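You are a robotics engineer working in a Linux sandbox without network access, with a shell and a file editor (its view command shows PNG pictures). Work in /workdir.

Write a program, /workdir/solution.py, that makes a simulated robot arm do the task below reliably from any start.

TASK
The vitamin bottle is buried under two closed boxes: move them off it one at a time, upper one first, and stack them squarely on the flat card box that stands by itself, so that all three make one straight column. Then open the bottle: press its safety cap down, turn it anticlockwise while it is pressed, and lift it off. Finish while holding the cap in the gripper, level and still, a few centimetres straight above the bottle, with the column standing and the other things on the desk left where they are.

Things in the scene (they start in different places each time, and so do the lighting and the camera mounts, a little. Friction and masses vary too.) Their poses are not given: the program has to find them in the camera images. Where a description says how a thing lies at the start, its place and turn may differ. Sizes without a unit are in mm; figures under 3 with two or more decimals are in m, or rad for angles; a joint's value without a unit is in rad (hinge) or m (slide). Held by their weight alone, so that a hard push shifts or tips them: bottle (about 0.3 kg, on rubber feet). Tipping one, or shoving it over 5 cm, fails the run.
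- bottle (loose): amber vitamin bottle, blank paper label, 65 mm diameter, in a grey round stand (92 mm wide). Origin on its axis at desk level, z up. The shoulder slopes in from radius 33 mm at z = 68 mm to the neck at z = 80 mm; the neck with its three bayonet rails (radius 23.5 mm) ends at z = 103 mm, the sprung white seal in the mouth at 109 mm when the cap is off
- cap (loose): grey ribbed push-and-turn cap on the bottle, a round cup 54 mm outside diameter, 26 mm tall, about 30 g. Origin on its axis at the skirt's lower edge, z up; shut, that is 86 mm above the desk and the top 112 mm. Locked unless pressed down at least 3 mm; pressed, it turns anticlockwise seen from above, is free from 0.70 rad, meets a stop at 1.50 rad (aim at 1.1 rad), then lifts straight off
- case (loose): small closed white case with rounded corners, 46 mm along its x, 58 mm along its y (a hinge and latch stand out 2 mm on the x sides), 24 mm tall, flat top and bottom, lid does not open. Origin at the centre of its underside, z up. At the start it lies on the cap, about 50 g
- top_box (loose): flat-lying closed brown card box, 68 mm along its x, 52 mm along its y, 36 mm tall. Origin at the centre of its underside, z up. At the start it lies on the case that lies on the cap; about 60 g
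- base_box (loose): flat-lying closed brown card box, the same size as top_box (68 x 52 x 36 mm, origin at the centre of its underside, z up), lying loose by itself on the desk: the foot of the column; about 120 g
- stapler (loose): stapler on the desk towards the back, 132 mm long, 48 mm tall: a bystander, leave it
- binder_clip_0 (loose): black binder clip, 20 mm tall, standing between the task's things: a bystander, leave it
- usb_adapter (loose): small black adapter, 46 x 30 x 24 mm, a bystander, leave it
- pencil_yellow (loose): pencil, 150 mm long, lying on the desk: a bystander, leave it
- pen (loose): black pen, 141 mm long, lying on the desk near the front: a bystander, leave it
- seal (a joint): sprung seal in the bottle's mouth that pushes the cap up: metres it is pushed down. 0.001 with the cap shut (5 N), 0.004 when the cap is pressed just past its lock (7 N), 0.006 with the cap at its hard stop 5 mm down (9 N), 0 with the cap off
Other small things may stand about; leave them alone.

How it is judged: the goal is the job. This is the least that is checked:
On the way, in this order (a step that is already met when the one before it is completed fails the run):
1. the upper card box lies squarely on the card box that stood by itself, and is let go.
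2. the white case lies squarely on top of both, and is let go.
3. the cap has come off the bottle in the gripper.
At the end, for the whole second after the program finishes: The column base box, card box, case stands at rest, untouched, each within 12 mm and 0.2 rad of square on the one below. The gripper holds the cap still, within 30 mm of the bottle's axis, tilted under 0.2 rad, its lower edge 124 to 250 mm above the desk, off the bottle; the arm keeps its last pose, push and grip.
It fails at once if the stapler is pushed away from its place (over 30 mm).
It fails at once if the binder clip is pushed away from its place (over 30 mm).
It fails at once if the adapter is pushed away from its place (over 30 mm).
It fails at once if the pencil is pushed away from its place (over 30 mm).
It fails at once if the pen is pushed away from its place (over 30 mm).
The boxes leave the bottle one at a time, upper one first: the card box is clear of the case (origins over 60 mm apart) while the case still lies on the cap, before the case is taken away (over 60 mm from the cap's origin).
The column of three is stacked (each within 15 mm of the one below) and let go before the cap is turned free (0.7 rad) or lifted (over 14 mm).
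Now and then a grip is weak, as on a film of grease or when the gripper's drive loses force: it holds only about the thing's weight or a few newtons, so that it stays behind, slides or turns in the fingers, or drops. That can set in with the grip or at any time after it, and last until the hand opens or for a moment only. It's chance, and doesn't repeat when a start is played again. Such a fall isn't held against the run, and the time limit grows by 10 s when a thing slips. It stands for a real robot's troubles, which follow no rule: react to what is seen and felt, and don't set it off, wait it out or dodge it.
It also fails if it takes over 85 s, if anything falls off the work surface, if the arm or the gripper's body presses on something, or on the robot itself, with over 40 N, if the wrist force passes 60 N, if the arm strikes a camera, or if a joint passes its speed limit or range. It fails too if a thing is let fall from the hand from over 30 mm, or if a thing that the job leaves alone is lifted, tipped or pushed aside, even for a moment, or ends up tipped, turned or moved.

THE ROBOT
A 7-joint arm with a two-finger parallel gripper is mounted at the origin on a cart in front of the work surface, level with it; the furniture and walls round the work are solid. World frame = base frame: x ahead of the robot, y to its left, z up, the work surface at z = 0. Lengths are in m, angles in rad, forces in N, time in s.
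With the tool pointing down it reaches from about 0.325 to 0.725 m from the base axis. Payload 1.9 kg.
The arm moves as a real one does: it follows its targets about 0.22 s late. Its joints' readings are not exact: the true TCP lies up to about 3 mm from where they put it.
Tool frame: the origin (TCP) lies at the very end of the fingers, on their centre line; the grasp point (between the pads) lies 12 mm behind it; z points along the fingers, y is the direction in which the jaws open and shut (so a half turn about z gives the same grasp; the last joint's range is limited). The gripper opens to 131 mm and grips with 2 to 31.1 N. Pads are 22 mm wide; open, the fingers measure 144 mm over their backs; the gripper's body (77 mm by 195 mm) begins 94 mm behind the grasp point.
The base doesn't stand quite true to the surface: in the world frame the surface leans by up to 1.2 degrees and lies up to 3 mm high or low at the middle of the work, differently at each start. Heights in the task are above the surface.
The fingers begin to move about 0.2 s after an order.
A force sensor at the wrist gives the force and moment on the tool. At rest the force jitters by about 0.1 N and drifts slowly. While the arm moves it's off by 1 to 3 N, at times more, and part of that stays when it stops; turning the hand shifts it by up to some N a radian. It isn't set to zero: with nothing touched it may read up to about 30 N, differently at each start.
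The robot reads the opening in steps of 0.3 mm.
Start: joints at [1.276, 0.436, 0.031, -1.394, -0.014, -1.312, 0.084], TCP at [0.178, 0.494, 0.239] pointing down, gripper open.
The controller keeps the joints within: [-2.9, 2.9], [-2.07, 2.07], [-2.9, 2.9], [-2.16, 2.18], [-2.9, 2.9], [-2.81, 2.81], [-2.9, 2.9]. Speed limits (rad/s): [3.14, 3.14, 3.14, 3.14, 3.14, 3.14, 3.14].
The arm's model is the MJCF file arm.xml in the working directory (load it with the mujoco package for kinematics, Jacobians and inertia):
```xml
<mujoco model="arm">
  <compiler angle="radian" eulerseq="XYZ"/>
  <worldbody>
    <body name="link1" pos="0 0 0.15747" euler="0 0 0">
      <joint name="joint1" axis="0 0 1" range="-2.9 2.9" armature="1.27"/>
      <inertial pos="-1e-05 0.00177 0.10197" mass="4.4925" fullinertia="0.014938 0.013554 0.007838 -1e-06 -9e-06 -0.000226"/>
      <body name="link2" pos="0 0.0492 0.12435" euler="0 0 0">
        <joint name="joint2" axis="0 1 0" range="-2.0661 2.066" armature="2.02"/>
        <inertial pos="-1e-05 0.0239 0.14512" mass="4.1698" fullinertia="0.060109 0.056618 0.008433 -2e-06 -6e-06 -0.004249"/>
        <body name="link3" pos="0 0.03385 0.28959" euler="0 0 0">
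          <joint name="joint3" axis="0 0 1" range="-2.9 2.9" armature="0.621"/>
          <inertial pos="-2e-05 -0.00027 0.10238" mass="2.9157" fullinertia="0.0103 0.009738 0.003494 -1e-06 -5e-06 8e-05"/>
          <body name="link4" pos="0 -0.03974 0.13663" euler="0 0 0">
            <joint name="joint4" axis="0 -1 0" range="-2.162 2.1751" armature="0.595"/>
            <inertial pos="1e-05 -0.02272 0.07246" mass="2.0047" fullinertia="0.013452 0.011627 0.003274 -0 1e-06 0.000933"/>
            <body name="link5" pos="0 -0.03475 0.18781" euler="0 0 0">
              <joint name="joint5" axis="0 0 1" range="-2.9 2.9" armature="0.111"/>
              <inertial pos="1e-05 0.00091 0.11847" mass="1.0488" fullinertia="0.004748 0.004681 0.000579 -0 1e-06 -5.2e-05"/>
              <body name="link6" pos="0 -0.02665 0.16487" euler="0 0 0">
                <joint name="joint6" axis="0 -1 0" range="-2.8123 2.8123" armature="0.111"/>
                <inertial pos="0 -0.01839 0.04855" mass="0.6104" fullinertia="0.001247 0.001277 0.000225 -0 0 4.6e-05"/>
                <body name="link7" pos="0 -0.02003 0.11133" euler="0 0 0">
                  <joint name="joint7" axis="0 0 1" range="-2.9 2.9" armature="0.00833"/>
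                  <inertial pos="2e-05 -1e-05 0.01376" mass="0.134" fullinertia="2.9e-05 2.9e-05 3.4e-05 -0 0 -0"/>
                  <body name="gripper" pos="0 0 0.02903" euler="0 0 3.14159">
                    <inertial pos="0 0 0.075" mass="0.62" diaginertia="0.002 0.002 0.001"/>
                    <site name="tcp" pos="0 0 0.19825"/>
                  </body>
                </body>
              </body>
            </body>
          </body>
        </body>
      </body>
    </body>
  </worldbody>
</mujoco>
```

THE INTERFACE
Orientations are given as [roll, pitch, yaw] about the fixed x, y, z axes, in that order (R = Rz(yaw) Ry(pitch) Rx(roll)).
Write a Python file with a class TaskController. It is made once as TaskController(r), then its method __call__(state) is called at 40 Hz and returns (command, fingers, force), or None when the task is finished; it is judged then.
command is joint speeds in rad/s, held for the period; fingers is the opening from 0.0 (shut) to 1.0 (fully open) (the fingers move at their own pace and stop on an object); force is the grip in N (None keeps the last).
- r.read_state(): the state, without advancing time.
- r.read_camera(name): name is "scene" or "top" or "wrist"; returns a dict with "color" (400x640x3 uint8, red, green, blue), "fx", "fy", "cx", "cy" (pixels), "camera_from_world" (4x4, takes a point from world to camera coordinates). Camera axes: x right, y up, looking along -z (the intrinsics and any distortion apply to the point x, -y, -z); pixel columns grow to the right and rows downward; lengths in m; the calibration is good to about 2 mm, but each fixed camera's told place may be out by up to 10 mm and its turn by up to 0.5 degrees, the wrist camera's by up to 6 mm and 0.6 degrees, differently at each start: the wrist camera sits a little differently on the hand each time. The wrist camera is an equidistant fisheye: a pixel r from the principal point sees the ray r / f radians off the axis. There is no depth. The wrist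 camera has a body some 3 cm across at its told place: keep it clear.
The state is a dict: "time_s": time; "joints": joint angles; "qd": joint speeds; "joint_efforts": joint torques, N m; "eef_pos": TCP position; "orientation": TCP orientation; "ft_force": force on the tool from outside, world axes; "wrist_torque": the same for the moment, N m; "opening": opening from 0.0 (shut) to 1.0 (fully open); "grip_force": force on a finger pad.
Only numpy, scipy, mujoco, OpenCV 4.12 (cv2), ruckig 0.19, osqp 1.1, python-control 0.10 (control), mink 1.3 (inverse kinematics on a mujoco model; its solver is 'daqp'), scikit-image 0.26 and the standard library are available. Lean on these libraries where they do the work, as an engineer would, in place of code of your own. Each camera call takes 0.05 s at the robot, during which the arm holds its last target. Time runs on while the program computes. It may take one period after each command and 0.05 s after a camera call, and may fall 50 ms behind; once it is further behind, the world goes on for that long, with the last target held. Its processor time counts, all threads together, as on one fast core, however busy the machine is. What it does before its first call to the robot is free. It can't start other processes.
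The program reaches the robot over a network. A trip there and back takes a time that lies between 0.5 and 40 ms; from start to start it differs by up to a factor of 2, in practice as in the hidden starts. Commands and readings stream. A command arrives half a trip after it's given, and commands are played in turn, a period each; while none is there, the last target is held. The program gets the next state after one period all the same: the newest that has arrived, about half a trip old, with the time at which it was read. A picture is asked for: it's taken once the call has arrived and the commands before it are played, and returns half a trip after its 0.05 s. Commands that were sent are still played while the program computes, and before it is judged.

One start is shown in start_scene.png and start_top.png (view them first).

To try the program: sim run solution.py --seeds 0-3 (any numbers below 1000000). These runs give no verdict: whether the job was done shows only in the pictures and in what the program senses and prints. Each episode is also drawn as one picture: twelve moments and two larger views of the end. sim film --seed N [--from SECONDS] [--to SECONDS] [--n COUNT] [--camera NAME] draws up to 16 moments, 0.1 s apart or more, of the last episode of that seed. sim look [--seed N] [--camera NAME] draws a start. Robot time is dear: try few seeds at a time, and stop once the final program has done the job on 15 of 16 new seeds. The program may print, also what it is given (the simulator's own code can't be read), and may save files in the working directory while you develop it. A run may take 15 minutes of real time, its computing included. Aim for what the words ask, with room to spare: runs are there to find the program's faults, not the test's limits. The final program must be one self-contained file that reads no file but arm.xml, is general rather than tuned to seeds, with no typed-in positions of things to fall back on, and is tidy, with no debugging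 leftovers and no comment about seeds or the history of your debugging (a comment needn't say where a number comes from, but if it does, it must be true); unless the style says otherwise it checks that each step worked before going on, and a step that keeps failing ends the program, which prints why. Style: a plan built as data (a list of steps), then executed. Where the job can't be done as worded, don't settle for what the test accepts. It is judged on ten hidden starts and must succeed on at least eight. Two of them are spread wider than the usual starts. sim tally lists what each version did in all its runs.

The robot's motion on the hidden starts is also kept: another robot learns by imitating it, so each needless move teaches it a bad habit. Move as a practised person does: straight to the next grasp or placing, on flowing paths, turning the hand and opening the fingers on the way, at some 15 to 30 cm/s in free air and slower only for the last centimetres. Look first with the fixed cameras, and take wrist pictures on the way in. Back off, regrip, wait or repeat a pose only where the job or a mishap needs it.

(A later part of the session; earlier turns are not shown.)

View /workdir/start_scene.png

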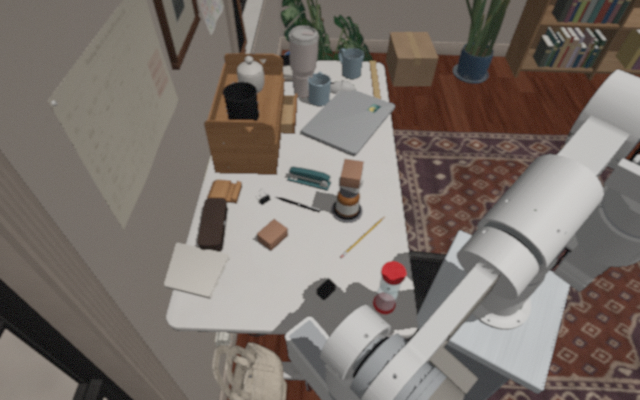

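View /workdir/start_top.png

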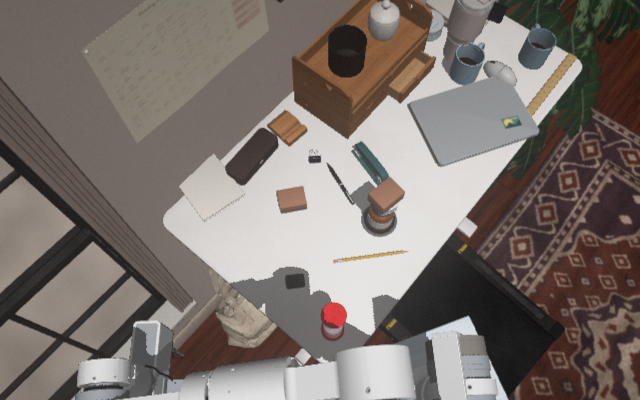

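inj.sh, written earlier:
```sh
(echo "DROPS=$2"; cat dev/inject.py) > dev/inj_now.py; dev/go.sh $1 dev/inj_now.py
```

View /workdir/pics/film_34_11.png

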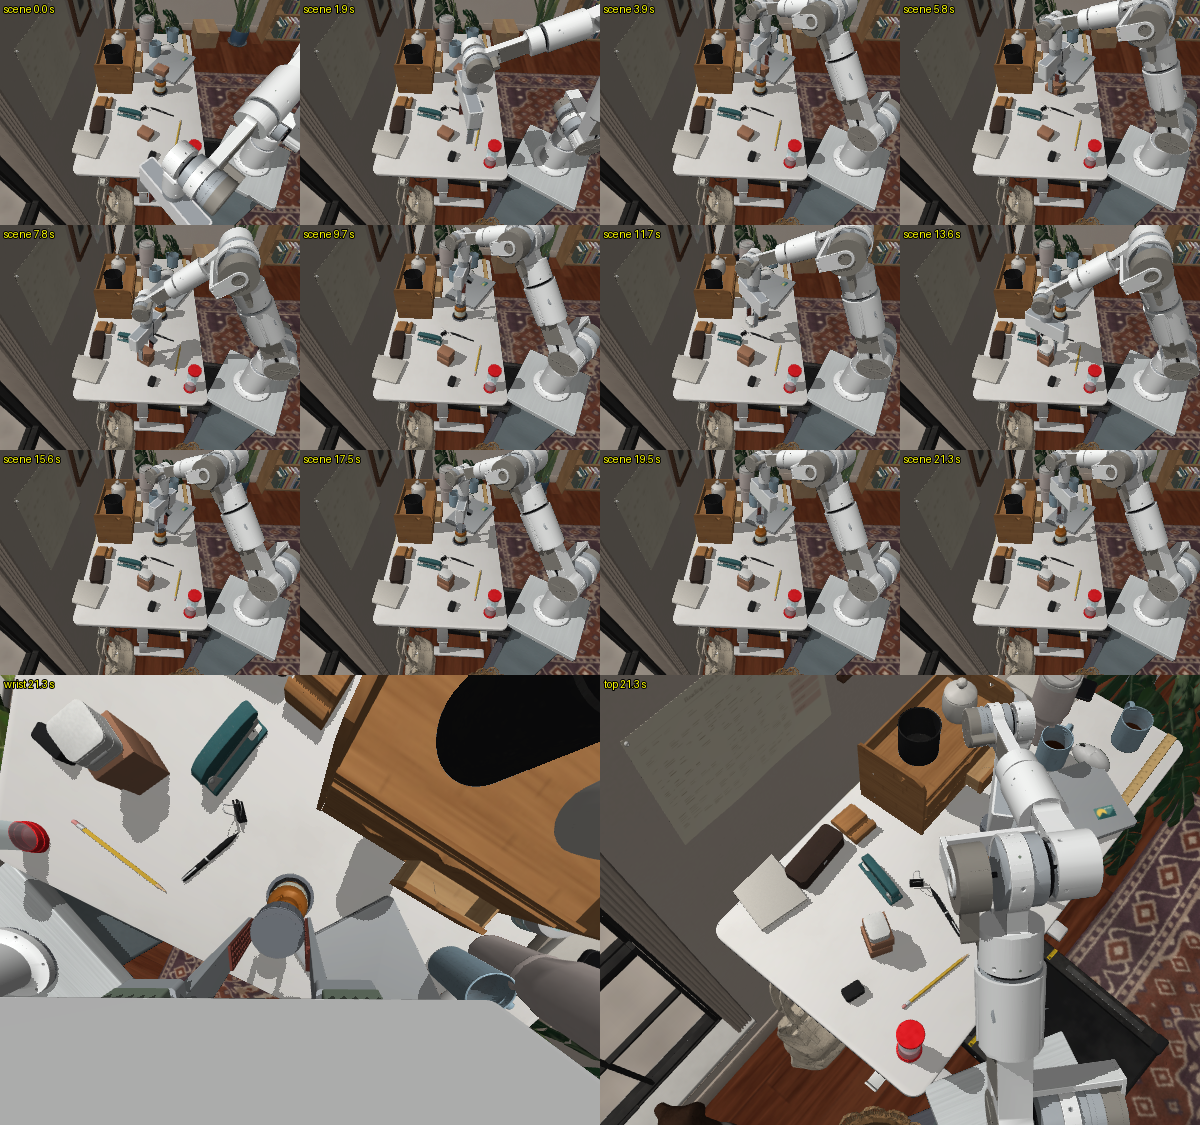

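```bash
cd /workdir && bash dev/inj.sh 5 "dict(case=1.0)"; bash dev/inj.sh 2 "dict(case=0.55)"
```

```text
seed 5: ran (32.17 s, 2.23 s of it while the program computed)
  peaks (forces smoothed over 0.04 s; joint_speed as a share of its limit): {'wrist_N': 14.96, 'joint_speed': 0.57}
  printed:
      1.61 top_box ok=True n=1 score=0.31 agree=0.84 from=0.27 [545.35, 84.9, 136.67, 1.56]
      2.62 top_box ok=True n=2 score=0.21 agree=0.98 from=0.04 [549.64, 86.42, 133.62, 1.56]
      2.76 base_box ok=True n=1 score=0.38 agree=0.89 from=0.28 [545.36, -188.32, -0.64, 1.35]
      4.51 base_box ok=True n=2 score=0.38 agree=0.81 from=0.18 [548.09, -190.0, -1.19, 1.35]
      6.44 case ok=False n=1 score=0.13 agree=0.00 from=inf [549.64, 86.42, 109.62, 1.56]
      6.84 top_box ok=True n=1 score=0.24 agree=0.78 from=0.07 [549.46, -190.95, 31.1, 1.34]
    the top_box lies on the base_box, 1.7 mm and 0.00 rad from square
      8.26 case ok=True n=2 score=0.25 agree=0.70 from=0.12 [553.27, 90.01, 109.66, 0.12]
      9.25 case ok=True n=3 score=0.32 agree=0.38 from=0.07 [552.61, 89.5, 109.63, 0.13]
      INJECT case 11.37 [553.   2. 143.]
    11.9 s, stack the case: it slipped out of the fingers
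        wide h=0.024 -> 0.16 [532.24, -120.93, -1.5, -0.2]
        wide h=0.024 -> 0.09 [469.24, -150.93, -1.5, 1.34]
        wide h=0.024 -> 0.09 [490.24, -62.93, -1.5, 1.21]
        wide h=0.0575 -> 0.07 [537.99, -119.68, -1.5, -0.29]
        search h=0.024 r=0.035 n=2 -> -0.04 [564.61, 122.5, 109.63, 0.0]
        search h=0.024 r=0.035 n=2 -> -0.09 [583.96, -192.45, 67.1, 0.0]
        wide h=0.024 -> 0.15 [531.99, -120.93, -1.5, -0.2]
        wide h=0.0575 -> 0.10 [537.49, -118.93, -1.5, -0.26]
        wide h=0.0455 -> 0.10 [534.74, -112.18, -1.5, -0.21]
        wide h=0.024 -> 0.08 [542.49, -45.68, -1.5, 1.31]
        search h=0.024 r=0.035 n=4 -> -0.04 [552.61, 118.0, 109.63, 0.0]
        search h=0.024 r=0.035 n=4 -> -0.36 [514.96, -225.45, 67.1, 1.44]
      18.00 top_box ok=True n=1 score=0.49 agree=0.94 from=0.10 [546.52, -192.41, 31.05, 1.41]
      20.63 case ok=True n=4 score=0.23 agree=0.48 from=0.07 [538.79, -125.45, -1.6, -1.77]
      20.93 top_box ok=True n=2 score=0.52 agree=0.99 from=0.05 [547.47, -192.54, 30.72, 1.4]
      24.32 case ok=True n=1 score=0.35 agree=0.48 from=0.06 [548.61, -195.2, 69.76, -0.17]
    the case lies on the top_box, 2.9 mm and 0.00 rad from square
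      26.01 cap ok=True n=1 score=0.29 agree=0.88 from=0.08 [550.39, 90.8, 83.59, 0.13]
    the cap is held 150 mm above the desk, 0.1 mm from the bottle's axis
    Done after 30.9 s.
    mount [-1.7 -4.6  2.3] True
    TAG 958889
seed 5 drawn, picture: /workdir/pics/film_35_5.png
1 run
seed 2: ran (45.17 s, 8.56 s of it while the program computed)
  peaks (forces smoothed over 0.04 s; joint_speed as a share of its limit): {'wrist_N': 12.91, 'joint_speed': 0.53}
  printed:
      2.02 base_box ok=True n=1 score=0.26 agree=0.97 from=0.18 [446.62, 75.43, -0.86, 0.58]
      3.36 top_box ok=True n=1 score=0.28 agree=0.95 from=0.10 [592.38, -131.56, 132.22, 1.73]
      7.21 case ok=True n=2 score=0.23 agree=0.54 from=0.19 [590.4, -131.06, 108.33, 0.15]
      7.61 top_box ok=True n=1 score=0.41 agree=0.85 from=0.07 [447.0, 75.78, 34.27, 0.59]
    the top_box lies on the base_box, 0.5 mm and 0.01 rad from square
      9.43 case ok=True n=3 score=0.34 agree=0.39 from=0.05 [593.15, -130.74, 108.23, 0.15]
      INJECT case 10.99 [ 591. -128.  135.]
    11.5 s, stack the case: it slipped out of the fingers
        wide h=0.024 -> 0.34 [530.68, -80.35, -2.62, 0.43]
        wide h=0.0455 -> 0.17 [534.43, -87.35, -2.62, 0.46]
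        wide h=0.0575 -> 0.14 [535.18, -85.35, -2.62, 0.43]
        wide h=0.0455 -> 0.13 [475.43, -55.6, -2.62, -0.26]
        search h=0.024 r=0.035 n=2 -> -0.01 [593.15, -133.74, 108.23, -0.26]
        search h=0.024 r=0.035 n=2 -> -0.03 [432.0, 107.28, 70.27, 0.65]
      14.18 top_box ok=True n=1 score=0.43 agree=0.97 from=0.18 [449.0, 77.69, 34.14, 0.59]
      15.98 case ok=True n=3 score=0.39 agree=0.44 from=0.05 [532.09, -80.35, -2.63, 0.42]
      17.52 case ok=False n=0 score=0.02 agree=0.00 from=inf [449.0, 77.69, 67.14, 0.59]
    17.7 s, stack the case: it can't be seen on the column
        wide h=0.0455 -> 0.12 [480.5, 21.69, -1.0, 0.46]
        wide h=0.0575 -> 0.10 [539.25, 62.94, -1.0, 0.2]
        wide h=0.0455 -> 0.10 [545.5, 65.44, -1.0, 0.2]
        wide h=0.024 -> 0.08 [540.5, 63.19, -1.0, -1.37]
        search h=0.024 r=0.035 n=2 -> -0.01 [593.15, -130.74, 108.23, -1.05]
        search h=0.024 r=0.035 n=2 -> -0.03 [417.5, 112.19, 70.14, 0.59]
        wide h=0.024 -> 0.06 [502.0, 10.85, -1.0, -0.5]
        wide h=0.0455 -> 0.05 [496.75, -0.73, -1.0, -0.31]
        wide h=0.0575 -> 0.05 [407.5, 137.44, -1.0, -1.06]
        wide h=0.0575 -> 0.05 [509.92, 8.94, -1.0, 1.16]
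        search h=0.024 r=0.035 n=4 -> -0.01 [593.15, -130.74, 108.23, -0.98]
        search h=0.024 r=0.035 n=4 -> -0.18 [483.5, 112.19, 70.14, -0.92]
    23.5 s, pick the case: it can't be found
        wide h=0.0575 -> 0.10 [535.75, 68.94, -1.0, 0.33]
        wide h=0.0455 -> 0.10 [542.5, 70.19, -1.0, 0.23]
        wide h=0.024 -> 0.08 [536.5, 69.69, -1.0, -1.28]
        wide h=0.024 -> 0.05 [495.5, 11.19, -1.0, -1.01]
        search h=0.024 r=0.035 n=2 -> -0.01 [593.15, -130.74, 108.23, -1.05]
        search h=0.024 r=0.035 n=2 -> -0.03 [416.0, 112.19, 70.14, 0.59]
        wide h=0.024 -> 0.06 [498.34, 11.02, -1.0, -0.87]
        wide h=0.0575 -> 0.06 [430.25, 132.19, -1.0, -1.06]
        wide h=0.0455 -> 0.05 [496.25, 17.35, -1.0, 1.4]
        wide h=0.0455 -> 0.05 [426.75, 141.19, -1.0, -1.1]
        search h=0.024 r=0.035 n=4 -> -0.01 [593.15, -130.74, 108.23, -0.98]
        search h=0.024 r=0.035 n=4 -> -0.17 [483.5, 112.19, 70.14, -0.85]
    29.8 s, pick the case: it can't be found
        wide h=0.0575 -> 0.10 [534.75, 68.19, -1.0, 0.29]
        wide h=0.0455 -> 0.10 [542.25, 66.94, -1.0, 0.26]
        wide h=0.024 -> 0.09 [535.5, 68.19, -1.0, -1.28]
        wide h=0.024 -> 0.06 [495.5, 11.69, -1.0, -0.98]
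        search h=0.024 r=0.035 n=2 -> -0.01 [593.15, -130.74, 108.23, -1.05]
        search h=0.024 r=0.035 n=2 -> -0.03 [417.5, 112.19, 70.14, 0.59]
        wide h=0.024 -> 0.07 [498.67, 11.02, -1.0, -0.89]
        wide h=0.0575 -> 0.05 [432.25, 133.69, -1.0, -1.08]
        wide h=0.0455 -> 0.05 [496.25, 16.77, -1.0, 1.51]
        wide h=0.0575 -> 0.05 [501.25, 0.77, -1.0, -0.26]
        search h=0.024 r=0.035 n=4 -> -0.00 [593.15, -130.74, 108.23, -0.98]
        search h=0.024 r=0.035 n=4 -> -0.17 [483.5, 112.19, 70.14, -0.85]
    36.2 s, pick the case: it can't be found
        wide h=0.0575 -> 0.10 [535.75, 68.69, -1.0, 0.29]
        wide h=0.0455 -> 0.10 [542.5, 69.44, -1.0, 0.26]
        wide h=0.024 -> 0.08 [537.5, 68.19, -1.0, -1.34]
        wide h=0.024 -> 0.05 [495.5, 11.19, -1.0, -0.98]
        search h=0.024 r=0.035 n=2 -> -0.01 [593.15, -130.74, 108.23, -1.05]
        search h=0.024 r=0.035 n=2 -> -0.03 [417.5, 112.19, 70.14, 0.59]
        wide h=0.024 -> 0.06 [499.0, 11.35, -1.0, -0.94]
        wide h=0.0575 -> 0.05 [412.0, 139.19, -1.0, -1.1]
        wide h=0.0575 -> 0.04 [501.25, 0.77, -1.0, -0.28]
        wide h=0.0455 -> 0.04 [495.0, 17.02, -1.0, 1.46]
        search h=0.024 r=0.035 n=4 -> -0.01 [593.15, -130.74, 108.23, -0.98]
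        search h=0.024 r=0.035 n=4 -> -0.18 [483.5, 112.19, 70.14, -0.92]
    42.7 s, pick the case: it can't be found
    Giving up on the step 'pick the case'.
    mount [-1.2  3.3  3. ] True
    TAG 962264
seed 2 drawn, picture: /workdir/pics/film_36_2.png
1 run
```

View /workdir/pics/film_36_2.png

```bash
cd /workdir && python - <<'P'
import pickle,numpy as np
log=pickle.load(open('data/r2.pkl','rb'))[0]
for s in log:
    if 15.8<s['time_s']<17.8: print(round(s['time_s'],2),(s['eef_pos']*1e3).round(1),(s['pose'][:3]*1e3).round(1),s['ft_force'].round(1),round(s['opening']*131,1),round(s['grip_force'],1))
P
```

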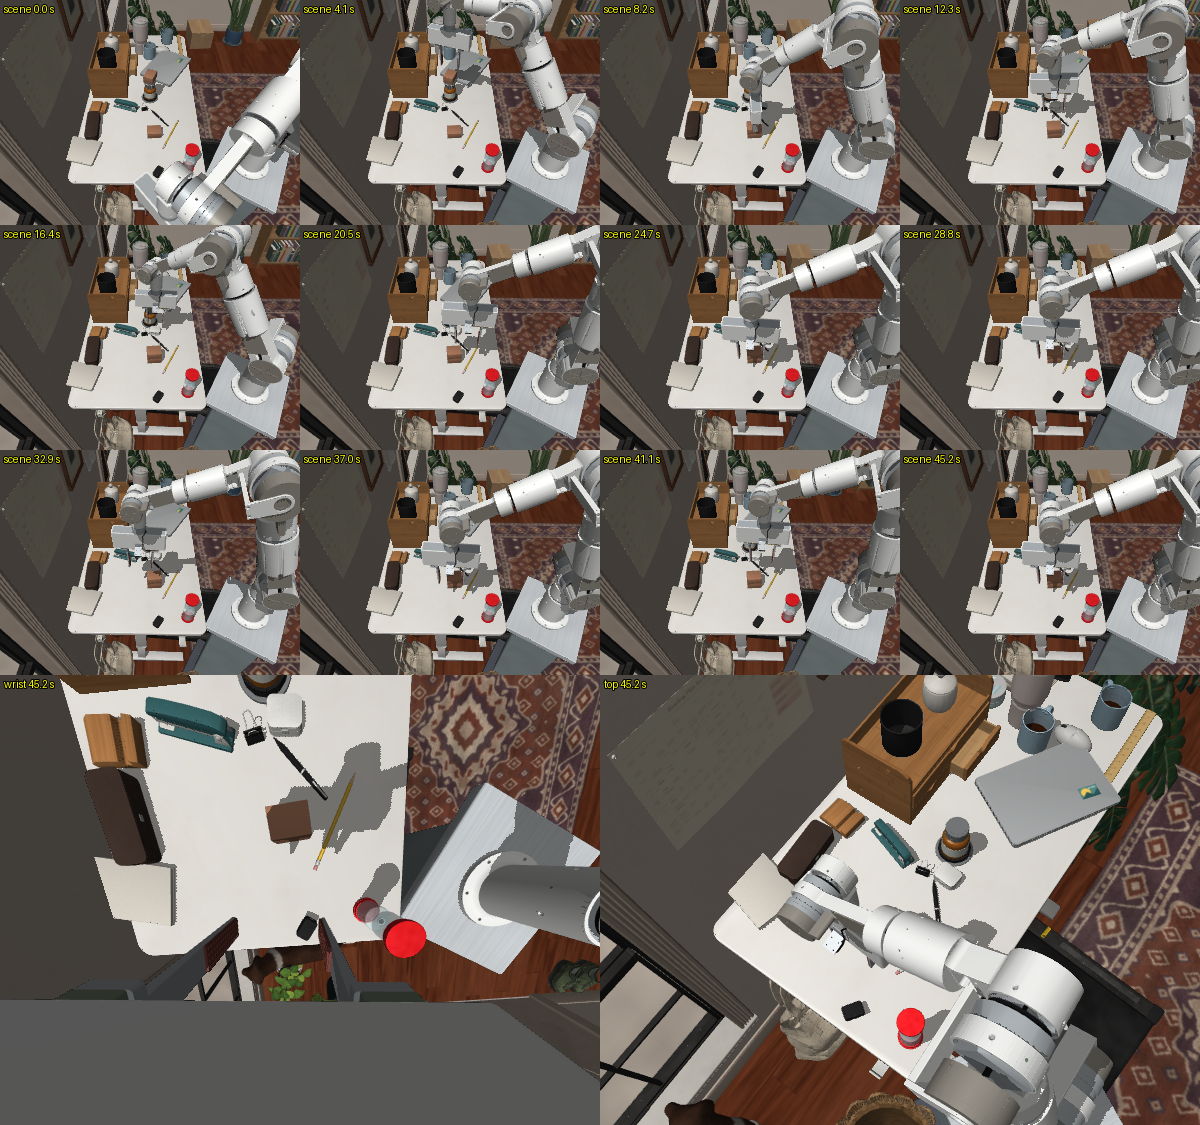

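```text
15.81 [553.9 -15.1 188. ] [535.9 -64.6 145.5] [ -0.5  -2.3 -11.4] 73.4 0.0
15.83 [552.3 -20.4 185.6] [534.7 -68.3 138.8] [ -0.5  -2.8 -11.3] 73.4 0.0
15.86 [550.7 -25.7 182.7] [533.7 -71.4 131.9] [ -0.3  -3.2 -11.2] 73.4 0.0
15.88 [549.  -31.  179.4] [532.8 -74.  125. ] [ -0.4  -2.9 -11.3] 73.4 0.0
15.91 [547.4 -36.3 175.6] [532.1 -76.1 118. ] [ -0.1  -2.4 -11.9] 73.4 0.0
15.93 [545.7 -41.5 171.4] [531.6 -77.7 111.1] [  0.2  -3.  -11.8] 73.4 0.0
15.96 [544.1 -46.6 166.9] [531.2 -78.8 104.2] [  0.6  -3.4 -11.3] 73.4 0.0
15.98 [542.6 -51.4 162. ] [530.9 -79.6  97.2] [ -0.5  -4.  -11.9] 73.4 0.0
16.07 [537.7 -66.3 140.7] [530.8 -80.   90.3] [ -0.6  -3.6 -12.4] 73.4 0.0
16.1 [536.2 -69.3 134.5] [530.7 -80.2  83.3] [ -1.1  -3.1 -12.7] 73.4 0.0
16.12 [534.6 -71.8 128.6] [530.7 -80.3  76.4] [ -0.9  -3.8 -13.6] 73.4 0.0
16.15 [533.3 -73.8 123.4] [530.7 -80.3  69.5] [ -1.4  -4.1 -13.8] 73.4 0.0
16.18 [532.6 -75.5 119. ] [530.7 -80.3  62.6] [ -1.3  -3.5 -13. ] 73.4 0.0
16.2 [532.5 -77.  114.9] [530.7 -80.3  55.9] [ -0.8  -4.  -12.6] 73.4 0.0
16.23 [532.8 -78.3 110.8] [530.7 -80.3  49.4] [ -0.6  -3.9 -11.8] 73.4 0.0
16.25 [533.  -79.3 106.1] [530.7 -80.3  43.1] [ -0.4  -3.6 -11.4] 73.4 0.0
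16.27 [533.  -80.2 100.8] [530.8 -80.3  37.3] [ -0.4  -3.8 -11.6] 73.4 0.0
16.3 [532.7 -80.8  94.9] [531.  -80.3  31.8] [ -0.1  -2.8 -11.5] 73.4 0.0
16.32 [532.3 -81.3  88.8] [531.2 -80.3  26.9] [ -0.3  -3.3 -11.7] 73.4 0.0
16.35 [532.  -81.6  82.5] [531.5 -80.3  22.6] [  0.3  -3.5 -11.6] 73.4 0.0
16.38 [531.7 -81.9  76.2] [531.8 -80.3  18.8] [ -0.5  -3.7 -12.1] 73.4 0.0
16.4 [531.6 -82.1  69.9] [532.  -80.3  15.6] [  0.1  -3.6 -12.5] 73.4 0.0
16.43 [531.4 -82.2  63.7] [532.1 -80.4  12.9] [ -0.3  -3.1 -12.5] 73.4 0.0
16.45 [531.3 -82.4  57.6] [532.1 -80.4  10.7] [ -0.7  -3.4 -13. ] 73.4 0.0
16.48 [531.2 -82.4  51.7] [532.1 -80.4   9.1] [ -0.4  -3.8 -13.1] 73.4 0.0
16.5 [531.1 -82.5  46. ] [532.1 -80.4   8. ] [ -0.2  -3.6 -13.1] 73.4 0.0
16.52 [531.1 -82.5  40.6] [532.1 -80.4   7.2] [ -0.4  -4.1 -13. ] 73.4 0.0
16.55 [531.  -82.5  35.6] [532.1 -80.4   6.7] [ -0.4  -3.7 -12.9] 73.4 0.0
16.57 [531.  -82.5  31. ] [532.1 -80.4   6.5] [ -0.7  -3.7 -13.1] 73.4 0.0
16.6 [530.9 -82.5  26.9] [532.1 -80.4   6.4] [ -0.8  -3.6 -12.7] 73.4 0.0
16.62 [530.9 -82.4  23.2] [532.1 -80.4   6.4] [ -0.8  -3.  -13.4] 73.4 0.0
16.65 [530.8 -82.4  20. ] [532.1 -80.4   6.4] [ -0.3  -3.5 -12.9] 73.4 0.0
16.68 [530.8 -82.4  17.3] [532.1 -80.4   6.4] [ -0.9  -3.3 -13.2] 73.4 0.0
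16.7 [530.9 -82.3  15. ] [532.1 -80.4   6.4] [ -1.   -3.3 -12.8] 73.4 0.0
16.73 [531.  -82.3  13.1] [532.1 -80.4   6.4] [ -1.1  -3.8 -13.1] 73.4 0.0
16.75 [531.1 -82.2  11.6] [532.1 -80.4   6.4] [ -1.   -3.7 -12.6] 73.4 0.0
16.77 [531.2 -82.1  10.4] [532.1 -80.4   6.4] [ -1.   -3.5 -12.9] 73.4 0.0
16.8 [531.4 -82.1   9.5] [532.1 -80.4   6.4] [ -0.9  -3.4 -12.8] 73.4 0.0
16.82 [531.5 -82.    8.8] [532.1 -80.4   6.4] [ -1.1  -3.5 -12.5] 73.4 0.0
16.85 [531.7 -81.9   8.2] [532.1 -80.4   6.4] [ -0.6  -3.5 -12.5] 73.4 0.0
16.88 [531.8 -81.7   7.8] [532.1 -80.4   6.4] [ -0.8  -3.6 -12.3] 73.1 0.0
16.9 [531.9 -81.6   7.4] [532.1 -80.4   6.4] [ -0.8  -3.6 -11.9] 70.9 0.0
16.93 [531.9 -81.4   7. ] [532.1 -80.4   6.4] [ -0.9  -3.5 -12.1] 67.5 0.0
16.95 [532.  -81.3   6.8] [532.1 -80.4   6.4] [ -0.6  -3.5 -12.3] 63.4 0.0
16.98 [532.1 -81.1   6.6] [532.1 -80.4   6.4] [  0.2  -3.  -12.9] 58.7 0.0
17.0 [532.3 -81.1   6.6] [532.1 -80.4   6.4] [ -0.3  -3.6 -12.9] 57.8 16.0
17.02 [532.4 -81.1   6.5] [532.1 -80.4   6.4] [ -0.5  -3.4 -12.2] 57.8 16.0
17.05 [532.4 -81.1   6.5] [532.1 -80.4   6.4] [ -0.8  -3.3 -10.5] 57.8 16.0
17.07 [532.4 -81.1   6.5] [532.1 -80.4   6.5] [ -0.8  -3.4 -10.1] 57.8 16.0
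17.1 [532.4 -81.1   6.5] [532.1 -80.4   6.7] [-1.  -3.2 -9.6] 57.8 16.0
17.12 [532.4 -81.    6.5] [532.1 -80.4   8.5] [-1.1 -3.4 -9.3] 57.8 16.0
17.15 [532.4 -81.1   6.5] [532.1 -80.4   8.5] [-1.3 -3.2 -8.6] 57.8 16.0
17.18 [532.4 -81.1   6.5] [532.1 -80.4   8.5] [-1.4 -3.4 -8.2] 57.8 16.0
17.2 [532.4 -81.    6.3] [532.1 -80.4   8.5] [ -0.6  -3.6 -11.5] 57.8 9.1
17.23 [532.3 -80.8   5.9] [532.1 -80.4   8.5] [ -0.2  -3.1 -12.1] 57.8 5.9
17.25 [532.1 -80.5   5.5] [532.1 -80.4   8.5] [ -0.1  -3.2 -12.4] 57.8 5.1
17.27 [531.8 -80.3   5.3] [532.1 -80.4   8.5] [ -0.4  -3.2 -12.5] 57.8 4.8
17.3 [531.6 -80.1   5.4] [532.1 -80.4   8.5] [ -0.6  -3.2 -12.8] 57.8 4.8
17.32 [531.5 -80.1   5.6] [532.1 -80.4   8.5] [ -0.6  -3.  -12.8] 57.8 4.7
17.35 [531.4 -80.1   5.6] [532.1 -80.4   8.5] [ -0.4  -2.9 -12.3] 58.1 0.0
17.38 [531.2 -80.1   5.6] [532.1 -80.4   8.5] [ -0.6  -3.  -12.4] 60.3 0.0
17.4 [530.9 -80.1   5.5] [532.1 -80.4   8.5] [ -0.7  -3.1 -12.7] 63.7 0.0
17.43 [530.7 -80.1   5.4] [532.1 -80.4   8.5] [ -0.8  -3.2 -12.9] 68.1 0.0
17.45 [530.7 -80.1   5.5] [532.1 -80.4   8.5] [ -0.6  -3.2 -13. ] 72.8 0.0
17.48 [530.8 -80.1   5.6] [532.1 -80.4   8.5] [ -0.4  -3.5 -13.1] 77.5 0.0
17.5 [530.9 -80.1   5.8] [532.1 -80.4   8.5] [ -0.3  -3.4 -12.9] 80.9 0.0
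17.52 [530.9 -80.1   6. ] [532.1 -80.4   8.5] [ -0.5  -3.2 -12.8] 82.8 0.0
17.62 [530.9 -80.2   6.3] [532.1 -80.4   8.6] [ -0.5  -3.4 -12.6] 85.0 0.0
17.64 [530.9 -80.2   6.4] [532.1 -80.4   8.9] [ -0.6  -3.4 -12.7] 85.3 0.0
17.67 [530.9 -80.1   6.4] [532.1 -80.4   9.3] [ -0.6  -3.4 -12.8] 85.3 0.0
17.69 [530.9 -80.1   6.5] [532.1 -80.4  10.1] [ -0.5  -3.4 -12.6] 85.3 0.0
17.72 [531.  -80.1   6.6] [532.1 -80.4  11.4] [ -0.5  -3.4 -12.7] 85.3 0.0
17.74 [531.1 -80.1   6.7] [532.1 -80.4  13.2] [ -0.4  -3.5 -12.7] 85.6 0.0
17.77 [531.1 -80.1   6.8] [532.1 -80.4  15.8] [ -0.5  -3.3 -12.9] 85.6 0.0
17.79 [531.2 -80.1   6.9] [532.1 -80.4  19.3] [ -0.7  -3.4 -12.7] 85.6 0.0
```

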